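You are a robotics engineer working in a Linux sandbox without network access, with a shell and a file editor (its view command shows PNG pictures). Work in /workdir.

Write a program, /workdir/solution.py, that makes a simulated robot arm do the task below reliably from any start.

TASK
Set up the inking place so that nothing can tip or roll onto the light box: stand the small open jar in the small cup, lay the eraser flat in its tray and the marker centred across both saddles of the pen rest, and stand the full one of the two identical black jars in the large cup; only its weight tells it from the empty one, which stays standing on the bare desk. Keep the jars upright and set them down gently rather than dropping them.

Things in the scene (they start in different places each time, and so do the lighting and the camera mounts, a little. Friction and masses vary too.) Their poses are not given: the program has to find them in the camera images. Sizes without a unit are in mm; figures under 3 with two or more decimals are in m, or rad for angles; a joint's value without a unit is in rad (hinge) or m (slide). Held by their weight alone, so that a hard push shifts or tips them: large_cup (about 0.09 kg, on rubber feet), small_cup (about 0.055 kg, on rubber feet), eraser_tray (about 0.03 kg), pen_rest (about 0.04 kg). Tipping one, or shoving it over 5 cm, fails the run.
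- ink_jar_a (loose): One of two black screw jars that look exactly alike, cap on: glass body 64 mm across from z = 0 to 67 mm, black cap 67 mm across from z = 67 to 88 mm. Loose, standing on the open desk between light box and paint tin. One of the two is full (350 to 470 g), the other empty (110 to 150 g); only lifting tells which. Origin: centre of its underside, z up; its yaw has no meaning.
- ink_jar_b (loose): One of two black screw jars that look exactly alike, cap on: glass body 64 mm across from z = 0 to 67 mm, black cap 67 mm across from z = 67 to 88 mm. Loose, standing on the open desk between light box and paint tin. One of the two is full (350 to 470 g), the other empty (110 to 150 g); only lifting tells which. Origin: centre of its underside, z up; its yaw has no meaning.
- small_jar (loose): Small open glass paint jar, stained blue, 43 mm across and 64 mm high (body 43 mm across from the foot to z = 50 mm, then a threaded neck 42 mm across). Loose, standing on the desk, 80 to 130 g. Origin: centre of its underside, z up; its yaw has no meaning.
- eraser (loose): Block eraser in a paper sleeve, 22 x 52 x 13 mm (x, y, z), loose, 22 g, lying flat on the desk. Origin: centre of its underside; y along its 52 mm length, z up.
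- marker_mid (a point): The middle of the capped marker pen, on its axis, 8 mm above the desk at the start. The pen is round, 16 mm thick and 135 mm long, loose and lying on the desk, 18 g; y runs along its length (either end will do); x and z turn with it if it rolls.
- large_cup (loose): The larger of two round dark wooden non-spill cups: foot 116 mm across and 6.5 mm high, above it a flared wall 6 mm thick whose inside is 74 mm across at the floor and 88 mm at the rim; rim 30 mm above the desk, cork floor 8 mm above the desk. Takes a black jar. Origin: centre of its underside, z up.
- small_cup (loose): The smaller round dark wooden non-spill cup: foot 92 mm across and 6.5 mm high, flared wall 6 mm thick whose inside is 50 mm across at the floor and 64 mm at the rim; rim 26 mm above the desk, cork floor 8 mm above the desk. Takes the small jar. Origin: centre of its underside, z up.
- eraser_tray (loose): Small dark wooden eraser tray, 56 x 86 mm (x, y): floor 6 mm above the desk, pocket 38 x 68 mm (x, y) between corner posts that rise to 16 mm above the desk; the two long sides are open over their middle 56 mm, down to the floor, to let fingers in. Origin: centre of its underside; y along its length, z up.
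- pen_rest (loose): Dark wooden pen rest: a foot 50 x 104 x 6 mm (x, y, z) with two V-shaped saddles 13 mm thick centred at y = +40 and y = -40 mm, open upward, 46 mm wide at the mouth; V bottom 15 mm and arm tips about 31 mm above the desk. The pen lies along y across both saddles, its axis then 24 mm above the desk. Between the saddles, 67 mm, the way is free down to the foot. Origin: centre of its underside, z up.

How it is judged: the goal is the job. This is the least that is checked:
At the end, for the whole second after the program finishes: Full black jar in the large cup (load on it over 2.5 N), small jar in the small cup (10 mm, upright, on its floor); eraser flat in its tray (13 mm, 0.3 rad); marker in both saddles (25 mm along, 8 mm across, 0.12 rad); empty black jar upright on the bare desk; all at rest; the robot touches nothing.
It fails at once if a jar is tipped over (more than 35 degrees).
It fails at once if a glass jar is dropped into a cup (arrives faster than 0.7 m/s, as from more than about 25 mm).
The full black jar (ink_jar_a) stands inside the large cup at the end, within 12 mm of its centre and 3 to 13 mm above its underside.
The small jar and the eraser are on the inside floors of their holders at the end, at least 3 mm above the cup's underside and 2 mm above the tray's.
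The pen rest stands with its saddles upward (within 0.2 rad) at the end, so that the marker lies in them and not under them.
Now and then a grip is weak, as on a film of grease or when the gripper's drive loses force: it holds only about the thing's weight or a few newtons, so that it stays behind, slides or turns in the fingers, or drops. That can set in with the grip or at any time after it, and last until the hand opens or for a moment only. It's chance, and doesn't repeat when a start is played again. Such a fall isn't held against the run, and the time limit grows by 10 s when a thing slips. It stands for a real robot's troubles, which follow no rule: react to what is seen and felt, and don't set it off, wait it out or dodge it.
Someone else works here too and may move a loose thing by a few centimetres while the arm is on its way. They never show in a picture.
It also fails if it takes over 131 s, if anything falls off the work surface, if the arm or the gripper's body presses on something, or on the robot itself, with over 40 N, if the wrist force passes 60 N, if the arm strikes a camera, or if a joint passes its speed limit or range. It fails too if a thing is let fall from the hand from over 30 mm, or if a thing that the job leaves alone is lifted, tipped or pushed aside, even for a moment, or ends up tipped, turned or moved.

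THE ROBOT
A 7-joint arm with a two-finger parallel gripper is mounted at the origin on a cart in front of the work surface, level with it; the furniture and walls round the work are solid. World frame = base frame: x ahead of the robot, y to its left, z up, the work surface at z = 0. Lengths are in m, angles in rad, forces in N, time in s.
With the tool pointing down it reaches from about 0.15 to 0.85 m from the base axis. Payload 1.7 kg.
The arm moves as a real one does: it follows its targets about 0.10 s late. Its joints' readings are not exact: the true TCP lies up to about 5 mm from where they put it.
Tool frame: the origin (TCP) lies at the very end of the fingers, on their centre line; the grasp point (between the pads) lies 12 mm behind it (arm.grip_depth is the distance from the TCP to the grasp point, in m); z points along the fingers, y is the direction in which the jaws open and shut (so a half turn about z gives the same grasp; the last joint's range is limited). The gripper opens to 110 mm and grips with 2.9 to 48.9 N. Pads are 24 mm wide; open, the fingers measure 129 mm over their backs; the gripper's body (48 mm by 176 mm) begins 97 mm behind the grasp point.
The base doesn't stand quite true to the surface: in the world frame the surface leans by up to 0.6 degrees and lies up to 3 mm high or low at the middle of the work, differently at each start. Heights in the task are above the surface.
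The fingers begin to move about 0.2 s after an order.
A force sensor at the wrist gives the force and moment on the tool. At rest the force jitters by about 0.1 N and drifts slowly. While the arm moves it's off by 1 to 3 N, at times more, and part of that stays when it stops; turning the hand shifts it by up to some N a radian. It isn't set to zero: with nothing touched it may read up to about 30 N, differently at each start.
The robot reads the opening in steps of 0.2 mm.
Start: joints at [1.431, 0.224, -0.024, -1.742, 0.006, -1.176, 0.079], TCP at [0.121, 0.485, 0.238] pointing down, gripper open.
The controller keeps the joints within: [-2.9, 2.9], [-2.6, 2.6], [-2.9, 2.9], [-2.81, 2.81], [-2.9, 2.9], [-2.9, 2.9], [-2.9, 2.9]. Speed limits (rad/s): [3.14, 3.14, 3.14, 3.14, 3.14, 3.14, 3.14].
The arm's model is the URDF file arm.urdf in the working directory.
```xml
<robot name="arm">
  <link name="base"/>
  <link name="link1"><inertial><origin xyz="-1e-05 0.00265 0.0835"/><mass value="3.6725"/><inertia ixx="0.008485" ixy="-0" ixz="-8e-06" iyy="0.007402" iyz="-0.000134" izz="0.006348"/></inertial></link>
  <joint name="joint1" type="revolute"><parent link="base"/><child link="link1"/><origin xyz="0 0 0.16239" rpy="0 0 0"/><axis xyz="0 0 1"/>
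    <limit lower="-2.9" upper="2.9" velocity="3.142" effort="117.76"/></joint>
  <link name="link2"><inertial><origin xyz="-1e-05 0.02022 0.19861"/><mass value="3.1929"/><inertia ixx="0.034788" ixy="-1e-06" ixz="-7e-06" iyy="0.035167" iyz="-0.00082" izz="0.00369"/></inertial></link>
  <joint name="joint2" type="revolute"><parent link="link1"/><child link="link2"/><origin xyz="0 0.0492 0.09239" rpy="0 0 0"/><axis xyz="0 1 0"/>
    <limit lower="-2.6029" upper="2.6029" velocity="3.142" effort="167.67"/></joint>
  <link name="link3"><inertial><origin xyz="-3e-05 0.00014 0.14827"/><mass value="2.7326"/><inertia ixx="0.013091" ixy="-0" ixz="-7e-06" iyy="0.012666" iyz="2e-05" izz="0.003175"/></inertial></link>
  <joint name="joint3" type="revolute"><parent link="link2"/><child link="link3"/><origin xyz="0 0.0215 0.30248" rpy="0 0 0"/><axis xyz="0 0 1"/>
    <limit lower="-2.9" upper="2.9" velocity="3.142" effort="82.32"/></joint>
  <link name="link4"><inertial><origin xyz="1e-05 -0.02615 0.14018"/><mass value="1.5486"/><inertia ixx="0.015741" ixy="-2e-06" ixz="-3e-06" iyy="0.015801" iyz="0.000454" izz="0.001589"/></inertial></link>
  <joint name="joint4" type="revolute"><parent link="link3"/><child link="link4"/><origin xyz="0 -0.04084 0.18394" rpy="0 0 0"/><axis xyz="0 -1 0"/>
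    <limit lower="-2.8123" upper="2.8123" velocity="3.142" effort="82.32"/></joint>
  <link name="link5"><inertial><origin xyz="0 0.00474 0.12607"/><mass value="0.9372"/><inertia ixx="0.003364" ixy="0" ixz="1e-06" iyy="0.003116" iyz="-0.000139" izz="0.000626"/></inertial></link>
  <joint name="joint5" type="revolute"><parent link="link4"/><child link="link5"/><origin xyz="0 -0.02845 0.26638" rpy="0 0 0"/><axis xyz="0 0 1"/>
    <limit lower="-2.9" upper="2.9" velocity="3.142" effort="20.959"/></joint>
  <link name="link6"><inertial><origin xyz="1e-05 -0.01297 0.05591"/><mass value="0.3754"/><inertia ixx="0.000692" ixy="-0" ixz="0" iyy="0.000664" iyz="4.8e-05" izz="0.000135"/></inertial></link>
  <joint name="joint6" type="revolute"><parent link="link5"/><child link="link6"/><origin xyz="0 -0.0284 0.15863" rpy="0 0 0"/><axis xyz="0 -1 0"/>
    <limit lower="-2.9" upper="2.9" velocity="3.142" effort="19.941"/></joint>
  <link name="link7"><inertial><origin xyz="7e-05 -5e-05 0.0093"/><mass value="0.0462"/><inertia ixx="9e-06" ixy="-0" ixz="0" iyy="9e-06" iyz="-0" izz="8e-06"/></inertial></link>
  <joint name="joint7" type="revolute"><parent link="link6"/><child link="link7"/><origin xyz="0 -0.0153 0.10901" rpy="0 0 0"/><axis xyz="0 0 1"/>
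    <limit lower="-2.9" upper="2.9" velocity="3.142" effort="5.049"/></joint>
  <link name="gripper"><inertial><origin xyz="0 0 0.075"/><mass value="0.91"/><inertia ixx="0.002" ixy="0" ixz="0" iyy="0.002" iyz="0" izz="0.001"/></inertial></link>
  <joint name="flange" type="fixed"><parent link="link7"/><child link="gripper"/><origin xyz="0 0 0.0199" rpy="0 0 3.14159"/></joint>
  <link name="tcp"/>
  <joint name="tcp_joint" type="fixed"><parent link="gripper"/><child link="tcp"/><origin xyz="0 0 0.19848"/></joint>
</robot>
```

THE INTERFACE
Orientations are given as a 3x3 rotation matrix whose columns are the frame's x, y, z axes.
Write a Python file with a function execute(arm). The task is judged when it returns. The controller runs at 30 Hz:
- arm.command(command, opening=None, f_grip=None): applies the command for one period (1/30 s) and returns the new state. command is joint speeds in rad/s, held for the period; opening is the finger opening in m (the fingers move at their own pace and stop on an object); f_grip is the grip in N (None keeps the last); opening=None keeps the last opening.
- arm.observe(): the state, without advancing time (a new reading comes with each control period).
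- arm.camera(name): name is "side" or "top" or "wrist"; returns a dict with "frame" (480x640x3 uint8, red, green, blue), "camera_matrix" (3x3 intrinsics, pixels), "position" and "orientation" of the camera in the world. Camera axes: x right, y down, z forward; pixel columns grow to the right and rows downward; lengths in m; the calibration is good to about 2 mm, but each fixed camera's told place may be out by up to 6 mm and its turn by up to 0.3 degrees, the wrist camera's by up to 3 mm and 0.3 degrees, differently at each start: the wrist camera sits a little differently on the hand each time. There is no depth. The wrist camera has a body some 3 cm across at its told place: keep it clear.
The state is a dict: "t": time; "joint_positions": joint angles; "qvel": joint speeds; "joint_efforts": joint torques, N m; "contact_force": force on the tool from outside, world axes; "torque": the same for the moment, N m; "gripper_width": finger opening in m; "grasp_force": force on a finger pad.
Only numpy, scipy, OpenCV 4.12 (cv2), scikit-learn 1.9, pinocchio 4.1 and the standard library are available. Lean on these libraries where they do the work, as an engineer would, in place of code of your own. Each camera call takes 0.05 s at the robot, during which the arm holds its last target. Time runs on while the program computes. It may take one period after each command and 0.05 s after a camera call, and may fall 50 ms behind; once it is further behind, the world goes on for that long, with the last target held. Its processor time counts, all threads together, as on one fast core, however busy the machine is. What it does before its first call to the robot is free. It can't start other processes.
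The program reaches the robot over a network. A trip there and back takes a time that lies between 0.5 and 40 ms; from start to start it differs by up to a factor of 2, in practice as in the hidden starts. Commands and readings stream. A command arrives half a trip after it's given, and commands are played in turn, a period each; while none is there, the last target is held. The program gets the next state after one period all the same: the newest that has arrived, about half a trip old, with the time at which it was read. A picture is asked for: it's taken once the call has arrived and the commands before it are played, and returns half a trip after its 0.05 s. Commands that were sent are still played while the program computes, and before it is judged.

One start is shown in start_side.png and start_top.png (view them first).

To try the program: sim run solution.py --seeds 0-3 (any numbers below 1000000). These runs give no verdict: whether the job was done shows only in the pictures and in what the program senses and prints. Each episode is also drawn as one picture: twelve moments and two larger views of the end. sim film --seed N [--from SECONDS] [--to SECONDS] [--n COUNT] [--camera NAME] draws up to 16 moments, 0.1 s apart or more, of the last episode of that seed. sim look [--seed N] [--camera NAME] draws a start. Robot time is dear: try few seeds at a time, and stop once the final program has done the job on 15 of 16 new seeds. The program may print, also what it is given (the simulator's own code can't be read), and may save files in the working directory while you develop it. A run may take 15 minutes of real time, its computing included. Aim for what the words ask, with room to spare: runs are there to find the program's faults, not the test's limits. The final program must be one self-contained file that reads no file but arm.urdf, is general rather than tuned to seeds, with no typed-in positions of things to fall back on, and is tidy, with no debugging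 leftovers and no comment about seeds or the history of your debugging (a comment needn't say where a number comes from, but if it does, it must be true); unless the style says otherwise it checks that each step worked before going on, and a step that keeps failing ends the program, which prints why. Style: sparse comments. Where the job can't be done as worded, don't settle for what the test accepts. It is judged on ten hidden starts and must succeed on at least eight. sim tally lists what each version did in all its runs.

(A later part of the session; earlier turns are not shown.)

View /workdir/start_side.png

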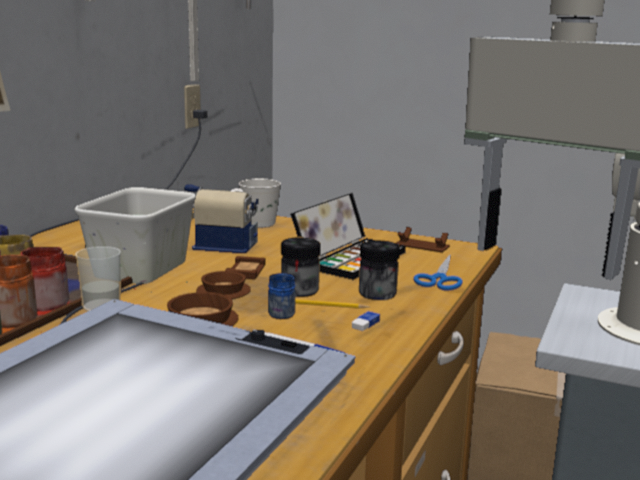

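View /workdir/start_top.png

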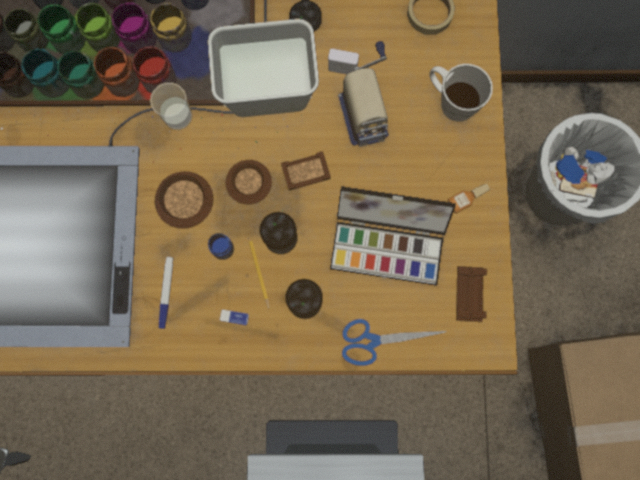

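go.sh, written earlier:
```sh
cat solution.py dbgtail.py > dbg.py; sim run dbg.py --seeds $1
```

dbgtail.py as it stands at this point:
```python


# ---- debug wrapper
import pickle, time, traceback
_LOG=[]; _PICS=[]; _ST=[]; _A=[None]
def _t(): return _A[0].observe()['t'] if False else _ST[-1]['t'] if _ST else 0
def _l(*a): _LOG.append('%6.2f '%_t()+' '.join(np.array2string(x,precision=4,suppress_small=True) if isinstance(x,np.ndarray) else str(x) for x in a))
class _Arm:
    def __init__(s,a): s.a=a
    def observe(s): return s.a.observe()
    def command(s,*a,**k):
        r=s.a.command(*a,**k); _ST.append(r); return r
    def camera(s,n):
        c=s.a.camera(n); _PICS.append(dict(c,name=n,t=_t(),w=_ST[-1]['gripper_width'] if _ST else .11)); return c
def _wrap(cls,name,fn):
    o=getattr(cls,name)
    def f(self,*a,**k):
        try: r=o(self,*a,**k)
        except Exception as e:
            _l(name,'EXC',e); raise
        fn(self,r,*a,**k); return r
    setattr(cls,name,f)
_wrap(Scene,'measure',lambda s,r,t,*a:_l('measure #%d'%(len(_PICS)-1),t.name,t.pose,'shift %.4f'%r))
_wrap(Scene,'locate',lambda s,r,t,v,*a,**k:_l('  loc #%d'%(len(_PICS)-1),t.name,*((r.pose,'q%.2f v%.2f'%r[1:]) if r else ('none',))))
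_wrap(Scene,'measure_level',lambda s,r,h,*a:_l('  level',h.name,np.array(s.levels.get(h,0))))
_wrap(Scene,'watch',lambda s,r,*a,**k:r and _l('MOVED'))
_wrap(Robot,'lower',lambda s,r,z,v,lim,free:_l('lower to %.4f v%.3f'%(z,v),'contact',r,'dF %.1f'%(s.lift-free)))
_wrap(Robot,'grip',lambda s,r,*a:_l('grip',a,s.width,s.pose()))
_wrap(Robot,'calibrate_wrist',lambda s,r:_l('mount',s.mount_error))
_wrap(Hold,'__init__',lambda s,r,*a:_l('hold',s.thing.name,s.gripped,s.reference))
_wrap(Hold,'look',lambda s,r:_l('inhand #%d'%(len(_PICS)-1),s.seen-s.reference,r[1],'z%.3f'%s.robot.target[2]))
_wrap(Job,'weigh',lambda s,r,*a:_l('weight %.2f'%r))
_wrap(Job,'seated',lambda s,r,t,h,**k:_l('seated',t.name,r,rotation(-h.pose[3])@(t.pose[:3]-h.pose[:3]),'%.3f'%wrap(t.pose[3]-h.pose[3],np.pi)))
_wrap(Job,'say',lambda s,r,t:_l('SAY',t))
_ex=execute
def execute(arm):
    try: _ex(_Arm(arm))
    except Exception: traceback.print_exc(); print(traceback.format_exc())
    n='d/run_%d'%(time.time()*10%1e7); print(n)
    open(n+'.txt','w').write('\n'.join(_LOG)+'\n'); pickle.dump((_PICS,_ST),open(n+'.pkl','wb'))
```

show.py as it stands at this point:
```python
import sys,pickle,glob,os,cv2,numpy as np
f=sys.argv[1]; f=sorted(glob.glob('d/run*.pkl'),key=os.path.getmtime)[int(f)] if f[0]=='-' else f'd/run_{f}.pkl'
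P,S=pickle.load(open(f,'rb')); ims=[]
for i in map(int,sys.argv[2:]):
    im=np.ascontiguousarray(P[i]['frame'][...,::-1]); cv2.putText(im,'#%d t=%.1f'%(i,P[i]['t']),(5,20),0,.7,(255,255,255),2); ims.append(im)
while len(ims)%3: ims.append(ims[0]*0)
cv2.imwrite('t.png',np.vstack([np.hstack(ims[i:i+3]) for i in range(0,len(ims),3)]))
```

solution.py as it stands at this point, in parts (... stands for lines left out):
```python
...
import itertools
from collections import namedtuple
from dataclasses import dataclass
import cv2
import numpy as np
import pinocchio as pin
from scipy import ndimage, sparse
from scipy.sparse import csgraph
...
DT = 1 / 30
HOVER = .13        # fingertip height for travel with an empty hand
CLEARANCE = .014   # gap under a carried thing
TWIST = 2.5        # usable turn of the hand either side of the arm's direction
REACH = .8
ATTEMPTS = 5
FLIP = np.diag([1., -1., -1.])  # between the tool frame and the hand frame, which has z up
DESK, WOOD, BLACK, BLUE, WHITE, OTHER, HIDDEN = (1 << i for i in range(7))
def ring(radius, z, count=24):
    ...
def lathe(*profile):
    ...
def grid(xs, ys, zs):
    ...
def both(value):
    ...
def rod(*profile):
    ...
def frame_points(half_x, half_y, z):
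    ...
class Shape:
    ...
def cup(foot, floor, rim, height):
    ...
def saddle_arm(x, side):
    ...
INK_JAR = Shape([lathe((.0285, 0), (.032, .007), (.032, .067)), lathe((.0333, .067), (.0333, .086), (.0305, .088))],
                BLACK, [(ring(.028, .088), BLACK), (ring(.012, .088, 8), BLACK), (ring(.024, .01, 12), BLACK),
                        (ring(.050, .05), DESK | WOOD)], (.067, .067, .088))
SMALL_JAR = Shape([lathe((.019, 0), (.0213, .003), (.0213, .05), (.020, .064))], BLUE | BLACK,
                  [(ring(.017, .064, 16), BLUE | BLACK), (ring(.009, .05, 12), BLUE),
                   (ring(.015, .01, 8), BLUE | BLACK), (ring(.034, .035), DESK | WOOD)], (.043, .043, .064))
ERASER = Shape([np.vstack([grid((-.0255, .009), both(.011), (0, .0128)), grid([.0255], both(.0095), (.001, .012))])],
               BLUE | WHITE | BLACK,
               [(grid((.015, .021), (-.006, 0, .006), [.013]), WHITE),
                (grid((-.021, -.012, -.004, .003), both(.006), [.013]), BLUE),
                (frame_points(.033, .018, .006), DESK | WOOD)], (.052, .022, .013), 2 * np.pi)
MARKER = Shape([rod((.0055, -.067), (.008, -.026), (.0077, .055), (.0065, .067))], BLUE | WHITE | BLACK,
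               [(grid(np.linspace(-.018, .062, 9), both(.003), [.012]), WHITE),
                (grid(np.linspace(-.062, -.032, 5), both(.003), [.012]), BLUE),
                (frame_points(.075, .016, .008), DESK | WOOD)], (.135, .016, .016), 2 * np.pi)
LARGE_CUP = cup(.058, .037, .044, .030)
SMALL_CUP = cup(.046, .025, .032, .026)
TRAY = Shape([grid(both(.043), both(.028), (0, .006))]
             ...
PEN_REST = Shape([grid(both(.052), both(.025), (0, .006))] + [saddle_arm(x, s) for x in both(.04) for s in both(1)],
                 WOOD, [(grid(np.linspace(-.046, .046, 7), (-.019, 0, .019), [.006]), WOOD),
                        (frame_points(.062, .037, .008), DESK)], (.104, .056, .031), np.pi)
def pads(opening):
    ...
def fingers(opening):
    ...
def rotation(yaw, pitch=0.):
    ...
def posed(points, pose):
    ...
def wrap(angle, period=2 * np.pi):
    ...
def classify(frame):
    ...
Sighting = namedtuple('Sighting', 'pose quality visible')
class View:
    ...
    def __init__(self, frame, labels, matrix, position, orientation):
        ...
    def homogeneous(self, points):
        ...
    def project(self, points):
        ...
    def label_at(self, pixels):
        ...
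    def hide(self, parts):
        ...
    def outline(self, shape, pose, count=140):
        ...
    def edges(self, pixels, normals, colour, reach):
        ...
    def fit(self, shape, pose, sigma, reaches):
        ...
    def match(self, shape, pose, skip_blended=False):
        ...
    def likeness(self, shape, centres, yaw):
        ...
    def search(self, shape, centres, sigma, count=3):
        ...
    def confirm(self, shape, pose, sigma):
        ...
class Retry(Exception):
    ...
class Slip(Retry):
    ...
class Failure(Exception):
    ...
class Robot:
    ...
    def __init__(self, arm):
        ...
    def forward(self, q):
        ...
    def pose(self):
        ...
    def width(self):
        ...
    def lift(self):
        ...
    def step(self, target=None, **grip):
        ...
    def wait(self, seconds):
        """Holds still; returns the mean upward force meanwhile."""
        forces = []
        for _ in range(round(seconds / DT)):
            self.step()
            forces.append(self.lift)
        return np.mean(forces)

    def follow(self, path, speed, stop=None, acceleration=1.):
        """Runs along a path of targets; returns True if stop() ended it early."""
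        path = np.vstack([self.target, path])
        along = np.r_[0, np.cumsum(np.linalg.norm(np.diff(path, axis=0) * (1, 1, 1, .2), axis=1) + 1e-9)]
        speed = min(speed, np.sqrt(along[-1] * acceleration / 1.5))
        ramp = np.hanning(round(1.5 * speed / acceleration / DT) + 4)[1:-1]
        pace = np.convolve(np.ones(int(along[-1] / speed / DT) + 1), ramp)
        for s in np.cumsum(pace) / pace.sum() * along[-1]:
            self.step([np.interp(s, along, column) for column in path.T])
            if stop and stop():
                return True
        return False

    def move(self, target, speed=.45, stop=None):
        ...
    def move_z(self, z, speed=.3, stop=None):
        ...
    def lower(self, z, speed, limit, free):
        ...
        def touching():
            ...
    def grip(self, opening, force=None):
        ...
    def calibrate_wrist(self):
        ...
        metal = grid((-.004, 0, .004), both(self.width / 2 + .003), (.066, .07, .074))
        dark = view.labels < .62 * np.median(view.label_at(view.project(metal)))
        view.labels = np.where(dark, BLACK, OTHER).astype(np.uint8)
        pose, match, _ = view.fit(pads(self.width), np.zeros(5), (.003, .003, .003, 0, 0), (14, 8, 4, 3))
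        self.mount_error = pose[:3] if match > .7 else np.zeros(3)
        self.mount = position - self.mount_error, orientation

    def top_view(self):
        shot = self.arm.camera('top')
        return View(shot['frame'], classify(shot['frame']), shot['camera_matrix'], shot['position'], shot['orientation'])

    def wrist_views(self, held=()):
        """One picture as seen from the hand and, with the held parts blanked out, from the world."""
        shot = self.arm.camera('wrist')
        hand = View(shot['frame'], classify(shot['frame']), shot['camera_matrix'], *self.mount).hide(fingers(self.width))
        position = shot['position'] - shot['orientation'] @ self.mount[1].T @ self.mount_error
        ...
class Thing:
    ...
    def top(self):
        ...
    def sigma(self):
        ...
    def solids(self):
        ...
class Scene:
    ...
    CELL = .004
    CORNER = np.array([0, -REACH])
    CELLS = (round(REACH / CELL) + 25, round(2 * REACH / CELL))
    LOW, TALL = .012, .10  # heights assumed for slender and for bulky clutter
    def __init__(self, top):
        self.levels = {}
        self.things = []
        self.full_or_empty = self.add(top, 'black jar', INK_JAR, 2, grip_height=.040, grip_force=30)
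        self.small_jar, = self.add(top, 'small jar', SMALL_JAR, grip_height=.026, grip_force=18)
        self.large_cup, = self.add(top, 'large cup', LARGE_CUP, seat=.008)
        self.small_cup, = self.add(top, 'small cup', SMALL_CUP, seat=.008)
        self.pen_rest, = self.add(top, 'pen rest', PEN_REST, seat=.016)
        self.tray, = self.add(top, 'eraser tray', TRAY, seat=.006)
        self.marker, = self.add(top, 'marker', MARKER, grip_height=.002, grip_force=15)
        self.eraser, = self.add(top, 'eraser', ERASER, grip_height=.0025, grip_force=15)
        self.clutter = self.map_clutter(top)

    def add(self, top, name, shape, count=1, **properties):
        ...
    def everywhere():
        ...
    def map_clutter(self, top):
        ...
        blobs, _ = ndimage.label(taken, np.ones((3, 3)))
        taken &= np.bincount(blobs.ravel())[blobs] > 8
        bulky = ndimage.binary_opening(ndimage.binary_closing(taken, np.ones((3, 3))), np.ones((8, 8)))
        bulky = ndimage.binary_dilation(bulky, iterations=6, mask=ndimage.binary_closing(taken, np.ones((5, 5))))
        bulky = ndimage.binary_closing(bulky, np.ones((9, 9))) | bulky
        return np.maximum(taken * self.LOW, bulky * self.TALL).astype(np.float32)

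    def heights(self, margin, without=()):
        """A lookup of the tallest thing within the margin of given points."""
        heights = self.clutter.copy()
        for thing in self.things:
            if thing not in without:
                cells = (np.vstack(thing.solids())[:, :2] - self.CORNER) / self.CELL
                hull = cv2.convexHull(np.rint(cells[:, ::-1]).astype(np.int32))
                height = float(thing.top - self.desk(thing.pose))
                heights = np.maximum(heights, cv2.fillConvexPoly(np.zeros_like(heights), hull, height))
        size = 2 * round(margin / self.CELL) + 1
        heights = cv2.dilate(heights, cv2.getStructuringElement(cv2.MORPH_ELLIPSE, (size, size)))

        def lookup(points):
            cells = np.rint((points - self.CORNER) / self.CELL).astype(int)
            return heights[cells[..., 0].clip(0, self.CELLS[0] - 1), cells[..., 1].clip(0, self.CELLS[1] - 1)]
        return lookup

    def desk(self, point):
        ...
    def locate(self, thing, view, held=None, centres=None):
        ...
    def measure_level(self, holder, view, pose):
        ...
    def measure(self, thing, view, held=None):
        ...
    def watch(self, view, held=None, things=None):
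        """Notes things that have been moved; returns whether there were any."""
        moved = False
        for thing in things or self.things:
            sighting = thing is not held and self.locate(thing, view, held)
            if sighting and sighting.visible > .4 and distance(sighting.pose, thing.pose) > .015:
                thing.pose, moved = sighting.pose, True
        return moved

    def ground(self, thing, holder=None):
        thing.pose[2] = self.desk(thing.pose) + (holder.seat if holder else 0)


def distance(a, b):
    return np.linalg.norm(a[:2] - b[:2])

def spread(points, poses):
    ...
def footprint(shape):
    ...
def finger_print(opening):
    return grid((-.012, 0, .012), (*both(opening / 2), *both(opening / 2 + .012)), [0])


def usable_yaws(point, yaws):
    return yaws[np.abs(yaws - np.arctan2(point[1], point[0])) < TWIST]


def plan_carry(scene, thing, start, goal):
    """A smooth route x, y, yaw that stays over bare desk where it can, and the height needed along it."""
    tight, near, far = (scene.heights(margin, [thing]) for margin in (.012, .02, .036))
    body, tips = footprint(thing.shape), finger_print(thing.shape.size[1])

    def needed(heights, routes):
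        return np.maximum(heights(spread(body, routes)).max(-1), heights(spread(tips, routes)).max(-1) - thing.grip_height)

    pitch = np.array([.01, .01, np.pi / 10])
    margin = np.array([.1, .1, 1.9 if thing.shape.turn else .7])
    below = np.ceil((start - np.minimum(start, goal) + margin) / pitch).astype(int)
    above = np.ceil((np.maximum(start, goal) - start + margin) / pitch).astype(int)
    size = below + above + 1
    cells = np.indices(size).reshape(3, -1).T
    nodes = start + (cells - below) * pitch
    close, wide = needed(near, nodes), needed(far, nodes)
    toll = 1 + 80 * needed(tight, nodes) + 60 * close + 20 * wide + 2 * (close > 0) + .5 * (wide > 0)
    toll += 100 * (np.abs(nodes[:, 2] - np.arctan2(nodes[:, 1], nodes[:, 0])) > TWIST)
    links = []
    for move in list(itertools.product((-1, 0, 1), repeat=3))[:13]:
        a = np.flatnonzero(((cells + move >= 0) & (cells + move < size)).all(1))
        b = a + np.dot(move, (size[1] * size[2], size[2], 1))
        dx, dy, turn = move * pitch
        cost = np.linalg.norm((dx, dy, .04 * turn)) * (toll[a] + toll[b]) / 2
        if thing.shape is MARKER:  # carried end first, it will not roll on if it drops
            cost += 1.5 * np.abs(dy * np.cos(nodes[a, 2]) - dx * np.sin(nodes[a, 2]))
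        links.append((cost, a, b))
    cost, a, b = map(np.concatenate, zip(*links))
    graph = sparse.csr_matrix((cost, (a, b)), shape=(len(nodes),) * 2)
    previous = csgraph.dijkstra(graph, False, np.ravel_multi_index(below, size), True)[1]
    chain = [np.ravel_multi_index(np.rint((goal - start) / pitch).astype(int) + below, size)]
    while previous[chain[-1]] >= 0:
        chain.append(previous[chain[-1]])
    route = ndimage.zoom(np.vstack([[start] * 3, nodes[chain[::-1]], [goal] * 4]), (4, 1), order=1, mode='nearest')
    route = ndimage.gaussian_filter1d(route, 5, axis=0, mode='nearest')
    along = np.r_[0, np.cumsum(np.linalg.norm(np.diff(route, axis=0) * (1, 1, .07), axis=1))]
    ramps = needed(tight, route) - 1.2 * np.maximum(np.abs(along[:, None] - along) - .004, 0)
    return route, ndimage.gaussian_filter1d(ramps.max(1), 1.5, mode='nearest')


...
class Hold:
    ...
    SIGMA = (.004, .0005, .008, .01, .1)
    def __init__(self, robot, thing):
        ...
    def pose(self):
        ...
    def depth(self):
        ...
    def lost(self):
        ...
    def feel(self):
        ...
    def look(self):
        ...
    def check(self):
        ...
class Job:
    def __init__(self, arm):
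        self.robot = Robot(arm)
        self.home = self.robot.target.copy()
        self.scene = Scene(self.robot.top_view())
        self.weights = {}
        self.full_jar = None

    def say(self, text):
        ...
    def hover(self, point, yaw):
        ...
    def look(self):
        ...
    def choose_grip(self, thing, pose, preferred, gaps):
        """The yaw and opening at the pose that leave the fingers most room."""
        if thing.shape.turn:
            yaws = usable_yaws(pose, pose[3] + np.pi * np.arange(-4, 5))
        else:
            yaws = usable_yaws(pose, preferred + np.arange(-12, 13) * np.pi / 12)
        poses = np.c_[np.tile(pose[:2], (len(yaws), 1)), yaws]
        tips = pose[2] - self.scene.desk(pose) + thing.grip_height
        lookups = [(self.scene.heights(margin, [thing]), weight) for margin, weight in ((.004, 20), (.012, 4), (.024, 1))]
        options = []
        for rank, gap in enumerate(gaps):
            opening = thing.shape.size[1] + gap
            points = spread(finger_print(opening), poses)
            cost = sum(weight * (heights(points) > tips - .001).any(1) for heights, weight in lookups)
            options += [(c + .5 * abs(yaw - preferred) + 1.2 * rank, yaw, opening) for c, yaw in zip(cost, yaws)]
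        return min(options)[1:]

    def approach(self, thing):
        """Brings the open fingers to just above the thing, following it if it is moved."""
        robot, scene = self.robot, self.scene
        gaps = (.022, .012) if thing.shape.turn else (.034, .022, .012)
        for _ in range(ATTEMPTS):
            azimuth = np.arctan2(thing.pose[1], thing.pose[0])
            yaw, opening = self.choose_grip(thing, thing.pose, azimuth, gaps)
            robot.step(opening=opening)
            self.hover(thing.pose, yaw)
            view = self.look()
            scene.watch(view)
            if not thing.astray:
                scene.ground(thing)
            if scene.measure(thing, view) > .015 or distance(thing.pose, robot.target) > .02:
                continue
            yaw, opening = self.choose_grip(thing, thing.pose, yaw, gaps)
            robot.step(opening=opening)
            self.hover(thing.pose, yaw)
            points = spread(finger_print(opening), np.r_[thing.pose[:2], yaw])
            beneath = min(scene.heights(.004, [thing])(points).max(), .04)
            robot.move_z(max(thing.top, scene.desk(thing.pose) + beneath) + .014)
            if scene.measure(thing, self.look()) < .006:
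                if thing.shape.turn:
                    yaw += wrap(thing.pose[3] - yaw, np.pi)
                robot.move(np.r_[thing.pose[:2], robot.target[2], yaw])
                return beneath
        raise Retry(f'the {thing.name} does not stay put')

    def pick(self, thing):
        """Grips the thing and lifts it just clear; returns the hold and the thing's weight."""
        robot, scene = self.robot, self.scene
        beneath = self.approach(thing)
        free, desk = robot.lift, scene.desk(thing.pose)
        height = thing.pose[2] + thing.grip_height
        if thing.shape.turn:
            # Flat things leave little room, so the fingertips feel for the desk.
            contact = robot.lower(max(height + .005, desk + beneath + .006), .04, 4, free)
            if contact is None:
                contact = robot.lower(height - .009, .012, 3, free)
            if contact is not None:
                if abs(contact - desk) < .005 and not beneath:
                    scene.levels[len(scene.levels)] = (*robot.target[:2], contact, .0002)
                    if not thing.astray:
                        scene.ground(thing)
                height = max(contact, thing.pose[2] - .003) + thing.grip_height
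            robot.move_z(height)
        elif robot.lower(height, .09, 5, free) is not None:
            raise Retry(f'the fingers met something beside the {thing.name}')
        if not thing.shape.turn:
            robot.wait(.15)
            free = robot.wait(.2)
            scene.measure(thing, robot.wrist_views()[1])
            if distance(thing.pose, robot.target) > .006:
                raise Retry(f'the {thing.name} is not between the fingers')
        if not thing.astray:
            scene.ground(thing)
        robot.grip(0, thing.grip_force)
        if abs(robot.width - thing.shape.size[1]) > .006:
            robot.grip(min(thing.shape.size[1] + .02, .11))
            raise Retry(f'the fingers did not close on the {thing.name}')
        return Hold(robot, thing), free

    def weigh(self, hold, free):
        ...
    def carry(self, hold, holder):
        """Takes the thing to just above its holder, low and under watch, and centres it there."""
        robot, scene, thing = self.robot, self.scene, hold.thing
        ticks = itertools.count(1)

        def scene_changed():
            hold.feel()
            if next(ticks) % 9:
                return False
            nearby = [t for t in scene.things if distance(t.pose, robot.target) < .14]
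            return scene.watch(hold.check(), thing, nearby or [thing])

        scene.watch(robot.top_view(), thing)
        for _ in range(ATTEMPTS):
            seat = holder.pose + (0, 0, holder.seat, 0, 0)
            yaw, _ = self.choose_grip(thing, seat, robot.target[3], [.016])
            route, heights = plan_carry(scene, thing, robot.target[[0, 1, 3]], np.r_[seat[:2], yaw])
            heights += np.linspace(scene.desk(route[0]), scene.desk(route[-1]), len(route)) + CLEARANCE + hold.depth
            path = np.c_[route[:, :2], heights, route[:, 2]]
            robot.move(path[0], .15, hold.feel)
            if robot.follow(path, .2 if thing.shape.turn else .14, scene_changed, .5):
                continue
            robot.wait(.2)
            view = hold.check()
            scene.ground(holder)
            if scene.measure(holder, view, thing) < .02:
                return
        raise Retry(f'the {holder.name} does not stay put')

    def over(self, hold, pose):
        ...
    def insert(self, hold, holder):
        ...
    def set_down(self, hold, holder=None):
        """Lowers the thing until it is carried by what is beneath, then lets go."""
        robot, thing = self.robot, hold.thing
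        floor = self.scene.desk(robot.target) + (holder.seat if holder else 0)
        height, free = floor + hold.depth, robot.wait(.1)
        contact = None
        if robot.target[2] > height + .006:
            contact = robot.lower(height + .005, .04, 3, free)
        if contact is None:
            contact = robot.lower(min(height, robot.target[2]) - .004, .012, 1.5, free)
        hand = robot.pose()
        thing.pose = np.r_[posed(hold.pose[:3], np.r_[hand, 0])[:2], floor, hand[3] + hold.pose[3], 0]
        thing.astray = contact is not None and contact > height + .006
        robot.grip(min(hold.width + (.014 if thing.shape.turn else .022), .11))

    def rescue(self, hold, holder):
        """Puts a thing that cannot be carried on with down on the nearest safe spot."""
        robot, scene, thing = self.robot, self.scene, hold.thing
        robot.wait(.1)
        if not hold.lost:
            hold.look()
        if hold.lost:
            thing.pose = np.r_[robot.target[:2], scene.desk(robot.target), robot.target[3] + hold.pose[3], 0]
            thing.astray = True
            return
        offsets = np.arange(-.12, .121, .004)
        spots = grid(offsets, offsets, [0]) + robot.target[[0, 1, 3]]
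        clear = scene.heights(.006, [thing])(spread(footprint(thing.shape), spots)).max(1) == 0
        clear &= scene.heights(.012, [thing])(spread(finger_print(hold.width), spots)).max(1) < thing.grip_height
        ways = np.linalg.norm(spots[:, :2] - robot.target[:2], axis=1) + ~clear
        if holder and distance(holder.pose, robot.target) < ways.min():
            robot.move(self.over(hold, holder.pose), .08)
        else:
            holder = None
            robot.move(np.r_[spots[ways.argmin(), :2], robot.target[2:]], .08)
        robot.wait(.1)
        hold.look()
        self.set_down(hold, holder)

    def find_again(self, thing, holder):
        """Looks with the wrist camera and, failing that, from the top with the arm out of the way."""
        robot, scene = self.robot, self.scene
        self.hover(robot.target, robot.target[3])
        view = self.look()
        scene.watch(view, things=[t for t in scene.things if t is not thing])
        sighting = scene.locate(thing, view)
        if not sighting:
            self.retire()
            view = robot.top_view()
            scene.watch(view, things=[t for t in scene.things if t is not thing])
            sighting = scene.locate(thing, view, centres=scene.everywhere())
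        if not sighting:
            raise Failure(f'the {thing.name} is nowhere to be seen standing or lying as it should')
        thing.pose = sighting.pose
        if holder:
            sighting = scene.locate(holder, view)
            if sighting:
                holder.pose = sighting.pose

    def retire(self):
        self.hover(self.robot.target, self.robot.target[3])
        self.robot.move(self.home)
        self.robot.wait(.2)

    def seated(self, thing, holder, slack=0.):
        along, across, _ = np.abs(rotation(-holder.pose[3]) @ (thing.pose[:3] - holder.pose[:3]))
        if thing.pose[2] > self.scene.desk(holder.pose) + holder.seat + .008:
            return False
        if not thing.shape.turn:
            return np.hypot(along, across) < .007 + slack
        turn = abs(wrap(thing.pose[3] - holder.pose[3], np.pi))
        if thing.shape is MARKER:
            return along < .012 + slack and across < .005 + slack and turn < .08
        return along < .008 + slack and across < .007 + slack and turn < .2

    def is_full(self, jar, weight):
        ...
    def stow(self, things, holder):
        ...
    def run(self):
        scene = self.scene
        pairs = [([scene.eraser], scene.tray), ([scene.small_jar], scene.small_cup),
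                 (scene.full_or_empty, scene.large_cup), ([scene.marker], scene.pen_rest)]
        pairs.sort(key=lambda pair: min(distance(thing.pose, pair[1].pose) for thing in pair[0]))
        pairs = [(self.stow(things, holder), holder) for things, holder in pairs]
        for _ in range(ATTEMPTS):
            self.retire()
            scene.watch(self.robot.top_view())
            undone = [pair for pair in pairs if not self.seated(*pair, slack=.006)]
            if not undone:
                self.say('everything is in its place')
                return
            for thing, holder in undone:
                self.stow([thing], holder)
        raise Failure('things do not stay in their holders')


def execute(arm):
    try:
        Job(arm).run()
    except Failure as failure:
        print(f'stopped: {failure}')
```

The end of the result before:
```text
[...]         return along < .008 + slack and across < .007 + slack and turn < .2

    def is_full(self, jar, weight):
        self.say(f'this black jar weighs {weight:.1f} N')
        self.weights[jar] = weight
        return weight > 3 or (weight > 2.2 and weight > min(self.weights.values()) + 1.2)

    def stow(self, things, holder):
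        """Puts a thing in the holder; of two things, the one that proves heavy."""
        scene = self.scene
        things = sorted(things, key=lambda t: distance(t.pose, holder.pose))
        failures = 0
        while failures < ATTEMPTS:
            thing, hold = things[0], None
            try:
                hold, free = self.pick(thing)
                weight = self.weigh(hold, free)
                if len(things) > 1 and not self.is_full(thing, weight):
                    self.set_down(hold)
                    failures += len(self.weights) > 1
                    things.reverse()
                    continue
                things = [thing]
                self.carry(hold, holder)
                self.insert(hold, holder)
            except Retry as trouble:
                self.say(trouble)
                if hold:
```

```bash
cd /workdir; grep 'tray' d/run_2280659.txt | head -12; python - <<'E'
s=open('solution.py').read()
def rep(a,b):
    global s
    assert s.count(a)==1,(s.count(a),a)
    s=s.replace(a,b)
rep("def follow(self, path, speed, stop=None, acceleration=1.):","def follow(self, path, speed, stop=None, acceleration=1., turn_rate=2.):")
rep("        along = np.r_[0, np.cumsum(np.linalg.norm(np.diff(path, axis=0) * (1, 1, 1, .2), axis=1) + 1e-9)]\n",
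    "        steps = np.diff(path, axis=0) * (1, 1, 1, max(speed / turn_rate, .1))\n        along = np.r_[0, np.cumsum(np.linalg.norm(steps, axis=1) + 1e-9)]\n")
rep("scene_changed, .5)","scene_changed, .5, 1.6)")
rep('''    def top_view(self):
        shot = self.arm.camera('top')
        return View(shot['frame'], classify(shot['frame']), shot['camera_matrix'], shot['position'], shot['orientation'])
''','''    def top_view(self, shift=0.):
        shot = self.arm.camera('top')
        return View(shot['frame'], classify(shot['frame']), shot['camera_matrix'], shot['position'] + shift,
                    shot['orientation'])
''')
rep("        self.levels = {}\n","        self.levels = {}\n        self.shift = np.zeros(3)  # what the top camera's told place is out by\n")
rep('''    def heights(self, margin, without=()):
        """A lookup of the tallest thing within the margin of given points."""
        heights = self.clutter.copy()
        for thing in self.things:
            if thing not in without:
                cells = (np.vstack(thing.solids())[:, :2] - self.CORNER) / self.CELL
''','''    def align(self, view):
        """Brings what the top camera saw into line with a view from the wrist."""
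        sightings = [(thing, self.locate(thing, view)) for thing in self.things]
        shifts = [s.pose[:2] - thing.pose[:2] for thing, s in sightings if s and distance(s.pose, thing.pose) < .018]
        if shifts:
            self.shift[:2] = np.median(shifts, axis=0)
        for thing in self.things:
            thing.pose[:3] += self.shift
            self.ground(thing)

    def heights(self, margin, without, wary=None):
        """A lookup of the tallest thing within the margin of given points; one thing may be given extra room."""
        heights = self.clutter.copy()
        corner = self.CORNER + self.shift[:2]
        for thing in self.things:
            if thing is not without:
                points = np.vstack(thing.solids())[:, :2]
                if thing is wary:
                    points = (points[:, None] + ring(.015, 0, 8)[:, :2]).reshape(-1, 2)
                cells = (points - corner) / self.CELL
''')
rep("np.rint((points - self.CORNER) / self.CELL)","np.rint((points - corner) / self.CELL)")
s=s.replace(", [thing])",", thing)")
rep("tight, near, far = (scene.heights(margin, thing) for","tight, near, far = (scene.heights(margin, thing, holder) for")
rep("def plan_carry(scene, thing, start, goal):","def plan_carry(scene, thing, holder, start, goal):")
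rep("plan_carry(scene, thing, robot.target","plan_carry(scene, thing, holder, robot.target")
rep("scene.watch(robot.top_view(), thing)","scene.watch(robot.top_view(scene.shift), thing)")
rep("view = robot.top_view()","view = robot.top_view(scene.shift)")
rep("        self.full_jar = None\n","")
rep('''    def ground(self, thing, holder=None):
        thing.pose[2] = self.desk(thing.pose) + (holder.seat if holder else 0)''','''    def ground(self, thing):
        if not thing.astray:
            thing.pose[2] = self.desk(thing.pose)''')
s=s.replace('''            if not thing.astray:
                scene.ground(thing)
            if scene.measure''','''            scene.ground(thing)
            if scene.measure''').replace('''                    if not thing.astray:
                        scene.ground(thing)
''','''                    scene.ground(thing)
''').replace('''        if not thing.astray:
            scene.ground(thing)
''','''        scene.ground(thing)
''')
rep('''            azimuth = np.arctan2(thing.pose[1], thing.pose[0])
            yaw, opening = self.choose_grip(thing, thing.pose, azimuth, gaps)
''','''            yaw = robot.target[3] if thing.shape.turn else np.arctan2(thing.pose[1], thing.pose[0])
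            yaw, opening = self.choose_grip(thing, thing.pose, yaw, gaps)
''')
rep('''        if robot.target[2] > height + .006:
            contact = robot.lower(height + .005, .04, 3, free)
        if contact is None:
            contact = robot.lower(min(height, robot.target[2]) - .004, .012, 1.5, free)
''','''        if robot.target[2] > height + .009:
            contact = robot.lower(height + .007, .045, 3, free)
        if contact is None:
            contact = robot.lower(min(height, floor - hold.gripped[2]) - .005, .012, 1.5, free)
''')
rep('''        if holder and distance(holder.pose, robot.target) < ways.min():
            robot.move(self.over(hold, holder.pose), .08)
''','''        if holder and distance(holder.pose, robot.target) < ways.min():
            robot.move(self.over(hold, holder.pose), .08)
        elif distance(thing.pose, robot.target) < .01 and not thing.astray:
            holder = None
''')
rep('''        """Grips the thing and lifts it just clear; returns the hold and the thing's weight."""''','''        """Grips the thing; returns the hold and the upward force read with nothing in hand."""''')
i=s.index("        pairs = [(self.stow"); j=s.index("def execute")
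s=s[:i]+'''        first = min(pairs[0][0], key=lambda thing: distance(thing.pose, pairs[0][1].pose))
        self.hover(first.pose, np.arctan2(first.pose[1], first.pose[0]))
        scene.align(self.look())
        pairs = [(self.stow(things, holder), holder) for things, holder in pairs]
        self.retire()
        view = self.robot.top_view(scene.shift)
        for thing, holder in pairs:
            sighting = scene.locate(thing, view)
            if not sighting or distance(sighting.pose, thing.pose) > .01:
                self.hover(holder.pose, np.arctan2(holder.pose[1], holder.pose[0]))
                self.find_again(thing, holder)
                if not self.seated(thing, holder):
                    self.stow([thing], holder)
        self.say('everything is in its place')


'''+s[j:]
rep("def seated(self, thing, holder, slack=0.):","def seated(self, thing, holder):")
s=s.replace(" + slack","")
rep('''        if holder:
            sighting = scene.locate(holder, view)
            if sighting:
                holder.pose = sighting.pose
''','''        sighting = scene.locate(holder, view)
        if sighting:
            holder.pose = sighting.pose
''')
rep("            if sighting and sighting.visible > .4 and distance(sighting.pose, thing.pose) > .015:","            if sighting and sighting.visible > .4 and distance(sighting.pose, thing.pose) > .012:")
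open('solution.py','w').write(s)
s=open('dbgtail.py').read()
s=s.replace("pickle.dump((_PICS,_ST)","[p.update(frame=cv2.imencode('.jpg',p['frame'],[1,97,cv2.IMWRITE_JPEG_SAMPLING_FACTOR,cv2.IMWRITE_JPEG_SAMPLING_FACTOR_444])[1]) for p in _PICS]; pickle.dump((_PICS,_ST)")
s=s.replace("_wrap(Scene,'watch',lambda s,r,*a,**k:r and _l('MOVED'))","""_w=Scene.watch
def _w2(s,*a,**k):
    b=[t.pose.copy() for t in s.things]; r=_w(s,*a,**k)
    for t,p in zip(s.things,b):
        if distance(t.pose,p)>0: _l('MOVED #%d'%(len(_PICS)-1),t.name,p,t.pose); print('   [moved %s %.3f at %.1f]'%(t.name,distance(t.pose,p),_t()))
    return r
Scene.watch=_w2
_wrap(Scene,'align',lambda s,r,v:_l('align',s.shift))""")
open('dbgtail.py','w').write(s)
s=open('show.py').read()
s=s.replace("P[i]['frame'][...,::-1]","cv2.imdecode(P[i]['frame'],1)[...,::-1]")
open('show.py','w').write(s)
E
sh go.sh 2-7
```

```text
  3.10   loc #2 eraser tray none
  7.82   loc #6 eraser tray none
  8.39   loc #7 eraser tray none
  8.75   loc #8 eraser tray none
  9.12   level eraser tray 0
  9.12   loc #9 eraser tray [ 0.6728  0.1686 -0.0032  2.03    0.    ] q0.59 v1.00
 12.40   level eraser tray 0
 12.40   loc #12 eraser tray [ 0.6712  0.1695 -0.0031  2.0377  0.    ] q0.62 v1.00
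 12.40   level eraser tray 0
 12.40   loc #12 eraser tray [ 0.6712  0.1695 -0.0031  2.0377  0.    ] q0.62 v1.00
 14.80   loc #13 eraser tray [ 0.6718  0.1721 -0.0023  2.0385  0.    ] q0.92 v0.80
 19.42   loc #17 eraser tray none
seed 2: ran (85.7 s, 1.17 s of it while the program computed)
  peaks (forces smoothed over 0.04 s; joint_speed as a share of its limit): {'wrist_N': 35.71, 'joint_speed': 0.58}; upsets: ['large_cup was moved 19 mm at 2.9 s']
  printed:
       [moved large cup 0.019 at 3.8]
     14.2 s: the small jar is in the small cup
     19.6 s: this black jar weighs 1.5 N
     27.7 s: this black jar weighs 4.2 N
     35.9 s: the black jar is in the large cup
     41.6 s: the grip on the eraser went weak
     48.3 s: the grip on the eraser went weak
     62.8 s: the eraser is in the eraser tray
     81.2 s: the marker is in the pen rest
     84.2 s: everything is in its place
    d/run_2284137
seed 3: ran (78.44 s, 1.31 s of it while the program computed)
  peaks (forces smoothed over 0.04 s; joint_speed as a share of its limit): {'wrist_N': 15.31, 'joint_speed': 0.64}; upsets: ['large_cup was moved 25 mm at 2.5 s']
  printed:
       [moved large cup 0.026 at 3.8]
     14.6 s: the small jar is in the small cup
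     19.9 s: this black jar weighs 1.5 N
     28.0 s: this black jar weighs 4.6 N
     35.8 s: the black jar is in the large cup
     50.2 s: the eraser is in the eraser tray
     68.6 s: the marker is in the pen rest
    stopped: the eraser is nowhere to be seen standing or lying as it should
    d/run_2283655
seed 4: ran (70.74 s, 1.32 s of it while the program computed)
  peaks (forces smoothed over 0.04 s; joint_speed as a share of its limit): {'wrist_N': 16.04, 'joint_speed': 0.49}
  printed:
     14.1 s: the small jar is in the small cup
     19.6 s: this black jar weighs 1.7 N
     27.4 s: this black jar weighs 3.8 N
     35.3 s: the black jar is in the large cup
     48.7 s: the eraser is in the eraser tray
     67.1 s: the marker is in the pen rest
     69.2 s: everything is in its place
    d/run_2283535
seed 5: ran (74.74 s, 1.57 s of it while the program computed)
  peaks (forces smoothed over 0.04 s; joint_speed as a share of its limit): {'wrist_N': 17.16, 'joint_speed': 0.5}
  printed:
     13.7 s: the small jar is in the small cup
     19.2 s: this black jar weighs 1.4 N
     27.3 s: this black jar weighs 4.1 N
     34.7 s: the black jar is in the large cup
     48.3 s: the eraser is in the eraser tray
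     66.8 s: the marker is in the pen rest
    stopped: the marker is nowhere to be seen standing or lying as it should
    d/run_2283608
seed 6: ran (62.13 s, 1.21 s of it while the program computed)
  peaks (forces smoothed over 0.04 s; joint_speed as a share of its limit): {'wrist_N': 14.84, 'joint_speed': 0.5}
  printed:
     14.9 s: the small jar is in the small cup
     20.4 s: this black jar weighs 4.2 N
     27.4 s: the black jar is in the large cup
     40.4 s: the eraser is in the eraser tray
     58.6 s: the marker is in the pen rest
     60.7 s: everything is in its place
    d/run_2285324
seed 7: ran (61.68 s, 1.12 s of it while the program computed)
  peaks (forces smoothed over 0.04 s; joint_speed as a share of its limit): {'wrist_N': 10.32, 'joint_speed': 0.58}
  printed:
      7.6 s: this black jar weighs 3.8 N
     13.9 s: the black jar is in the large cup
     25.9 s: the eraser is in the eraser tray
     39.8 s: the small jar is in the small cup
     57.3 s: the marker is in the pen rest
     60.2 s: everything is in its place
    d/run_2285346
seed 2 drawn, picture: /workdir/pics/film_20_2.png
seed 3 drawn, picture: /workdir/pics/film_20_3.png
seed 4 drawn, picture: /workdir/pics/film_20_4.png
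seed 5 drawn, picture: /workdir/pics/film_20_5.png
seed 6 drawn, picture: /workdir/pics/film_20_6.png
seed 7 drawn, picture: /workdir/pics/film_20_7.png
6 run
```

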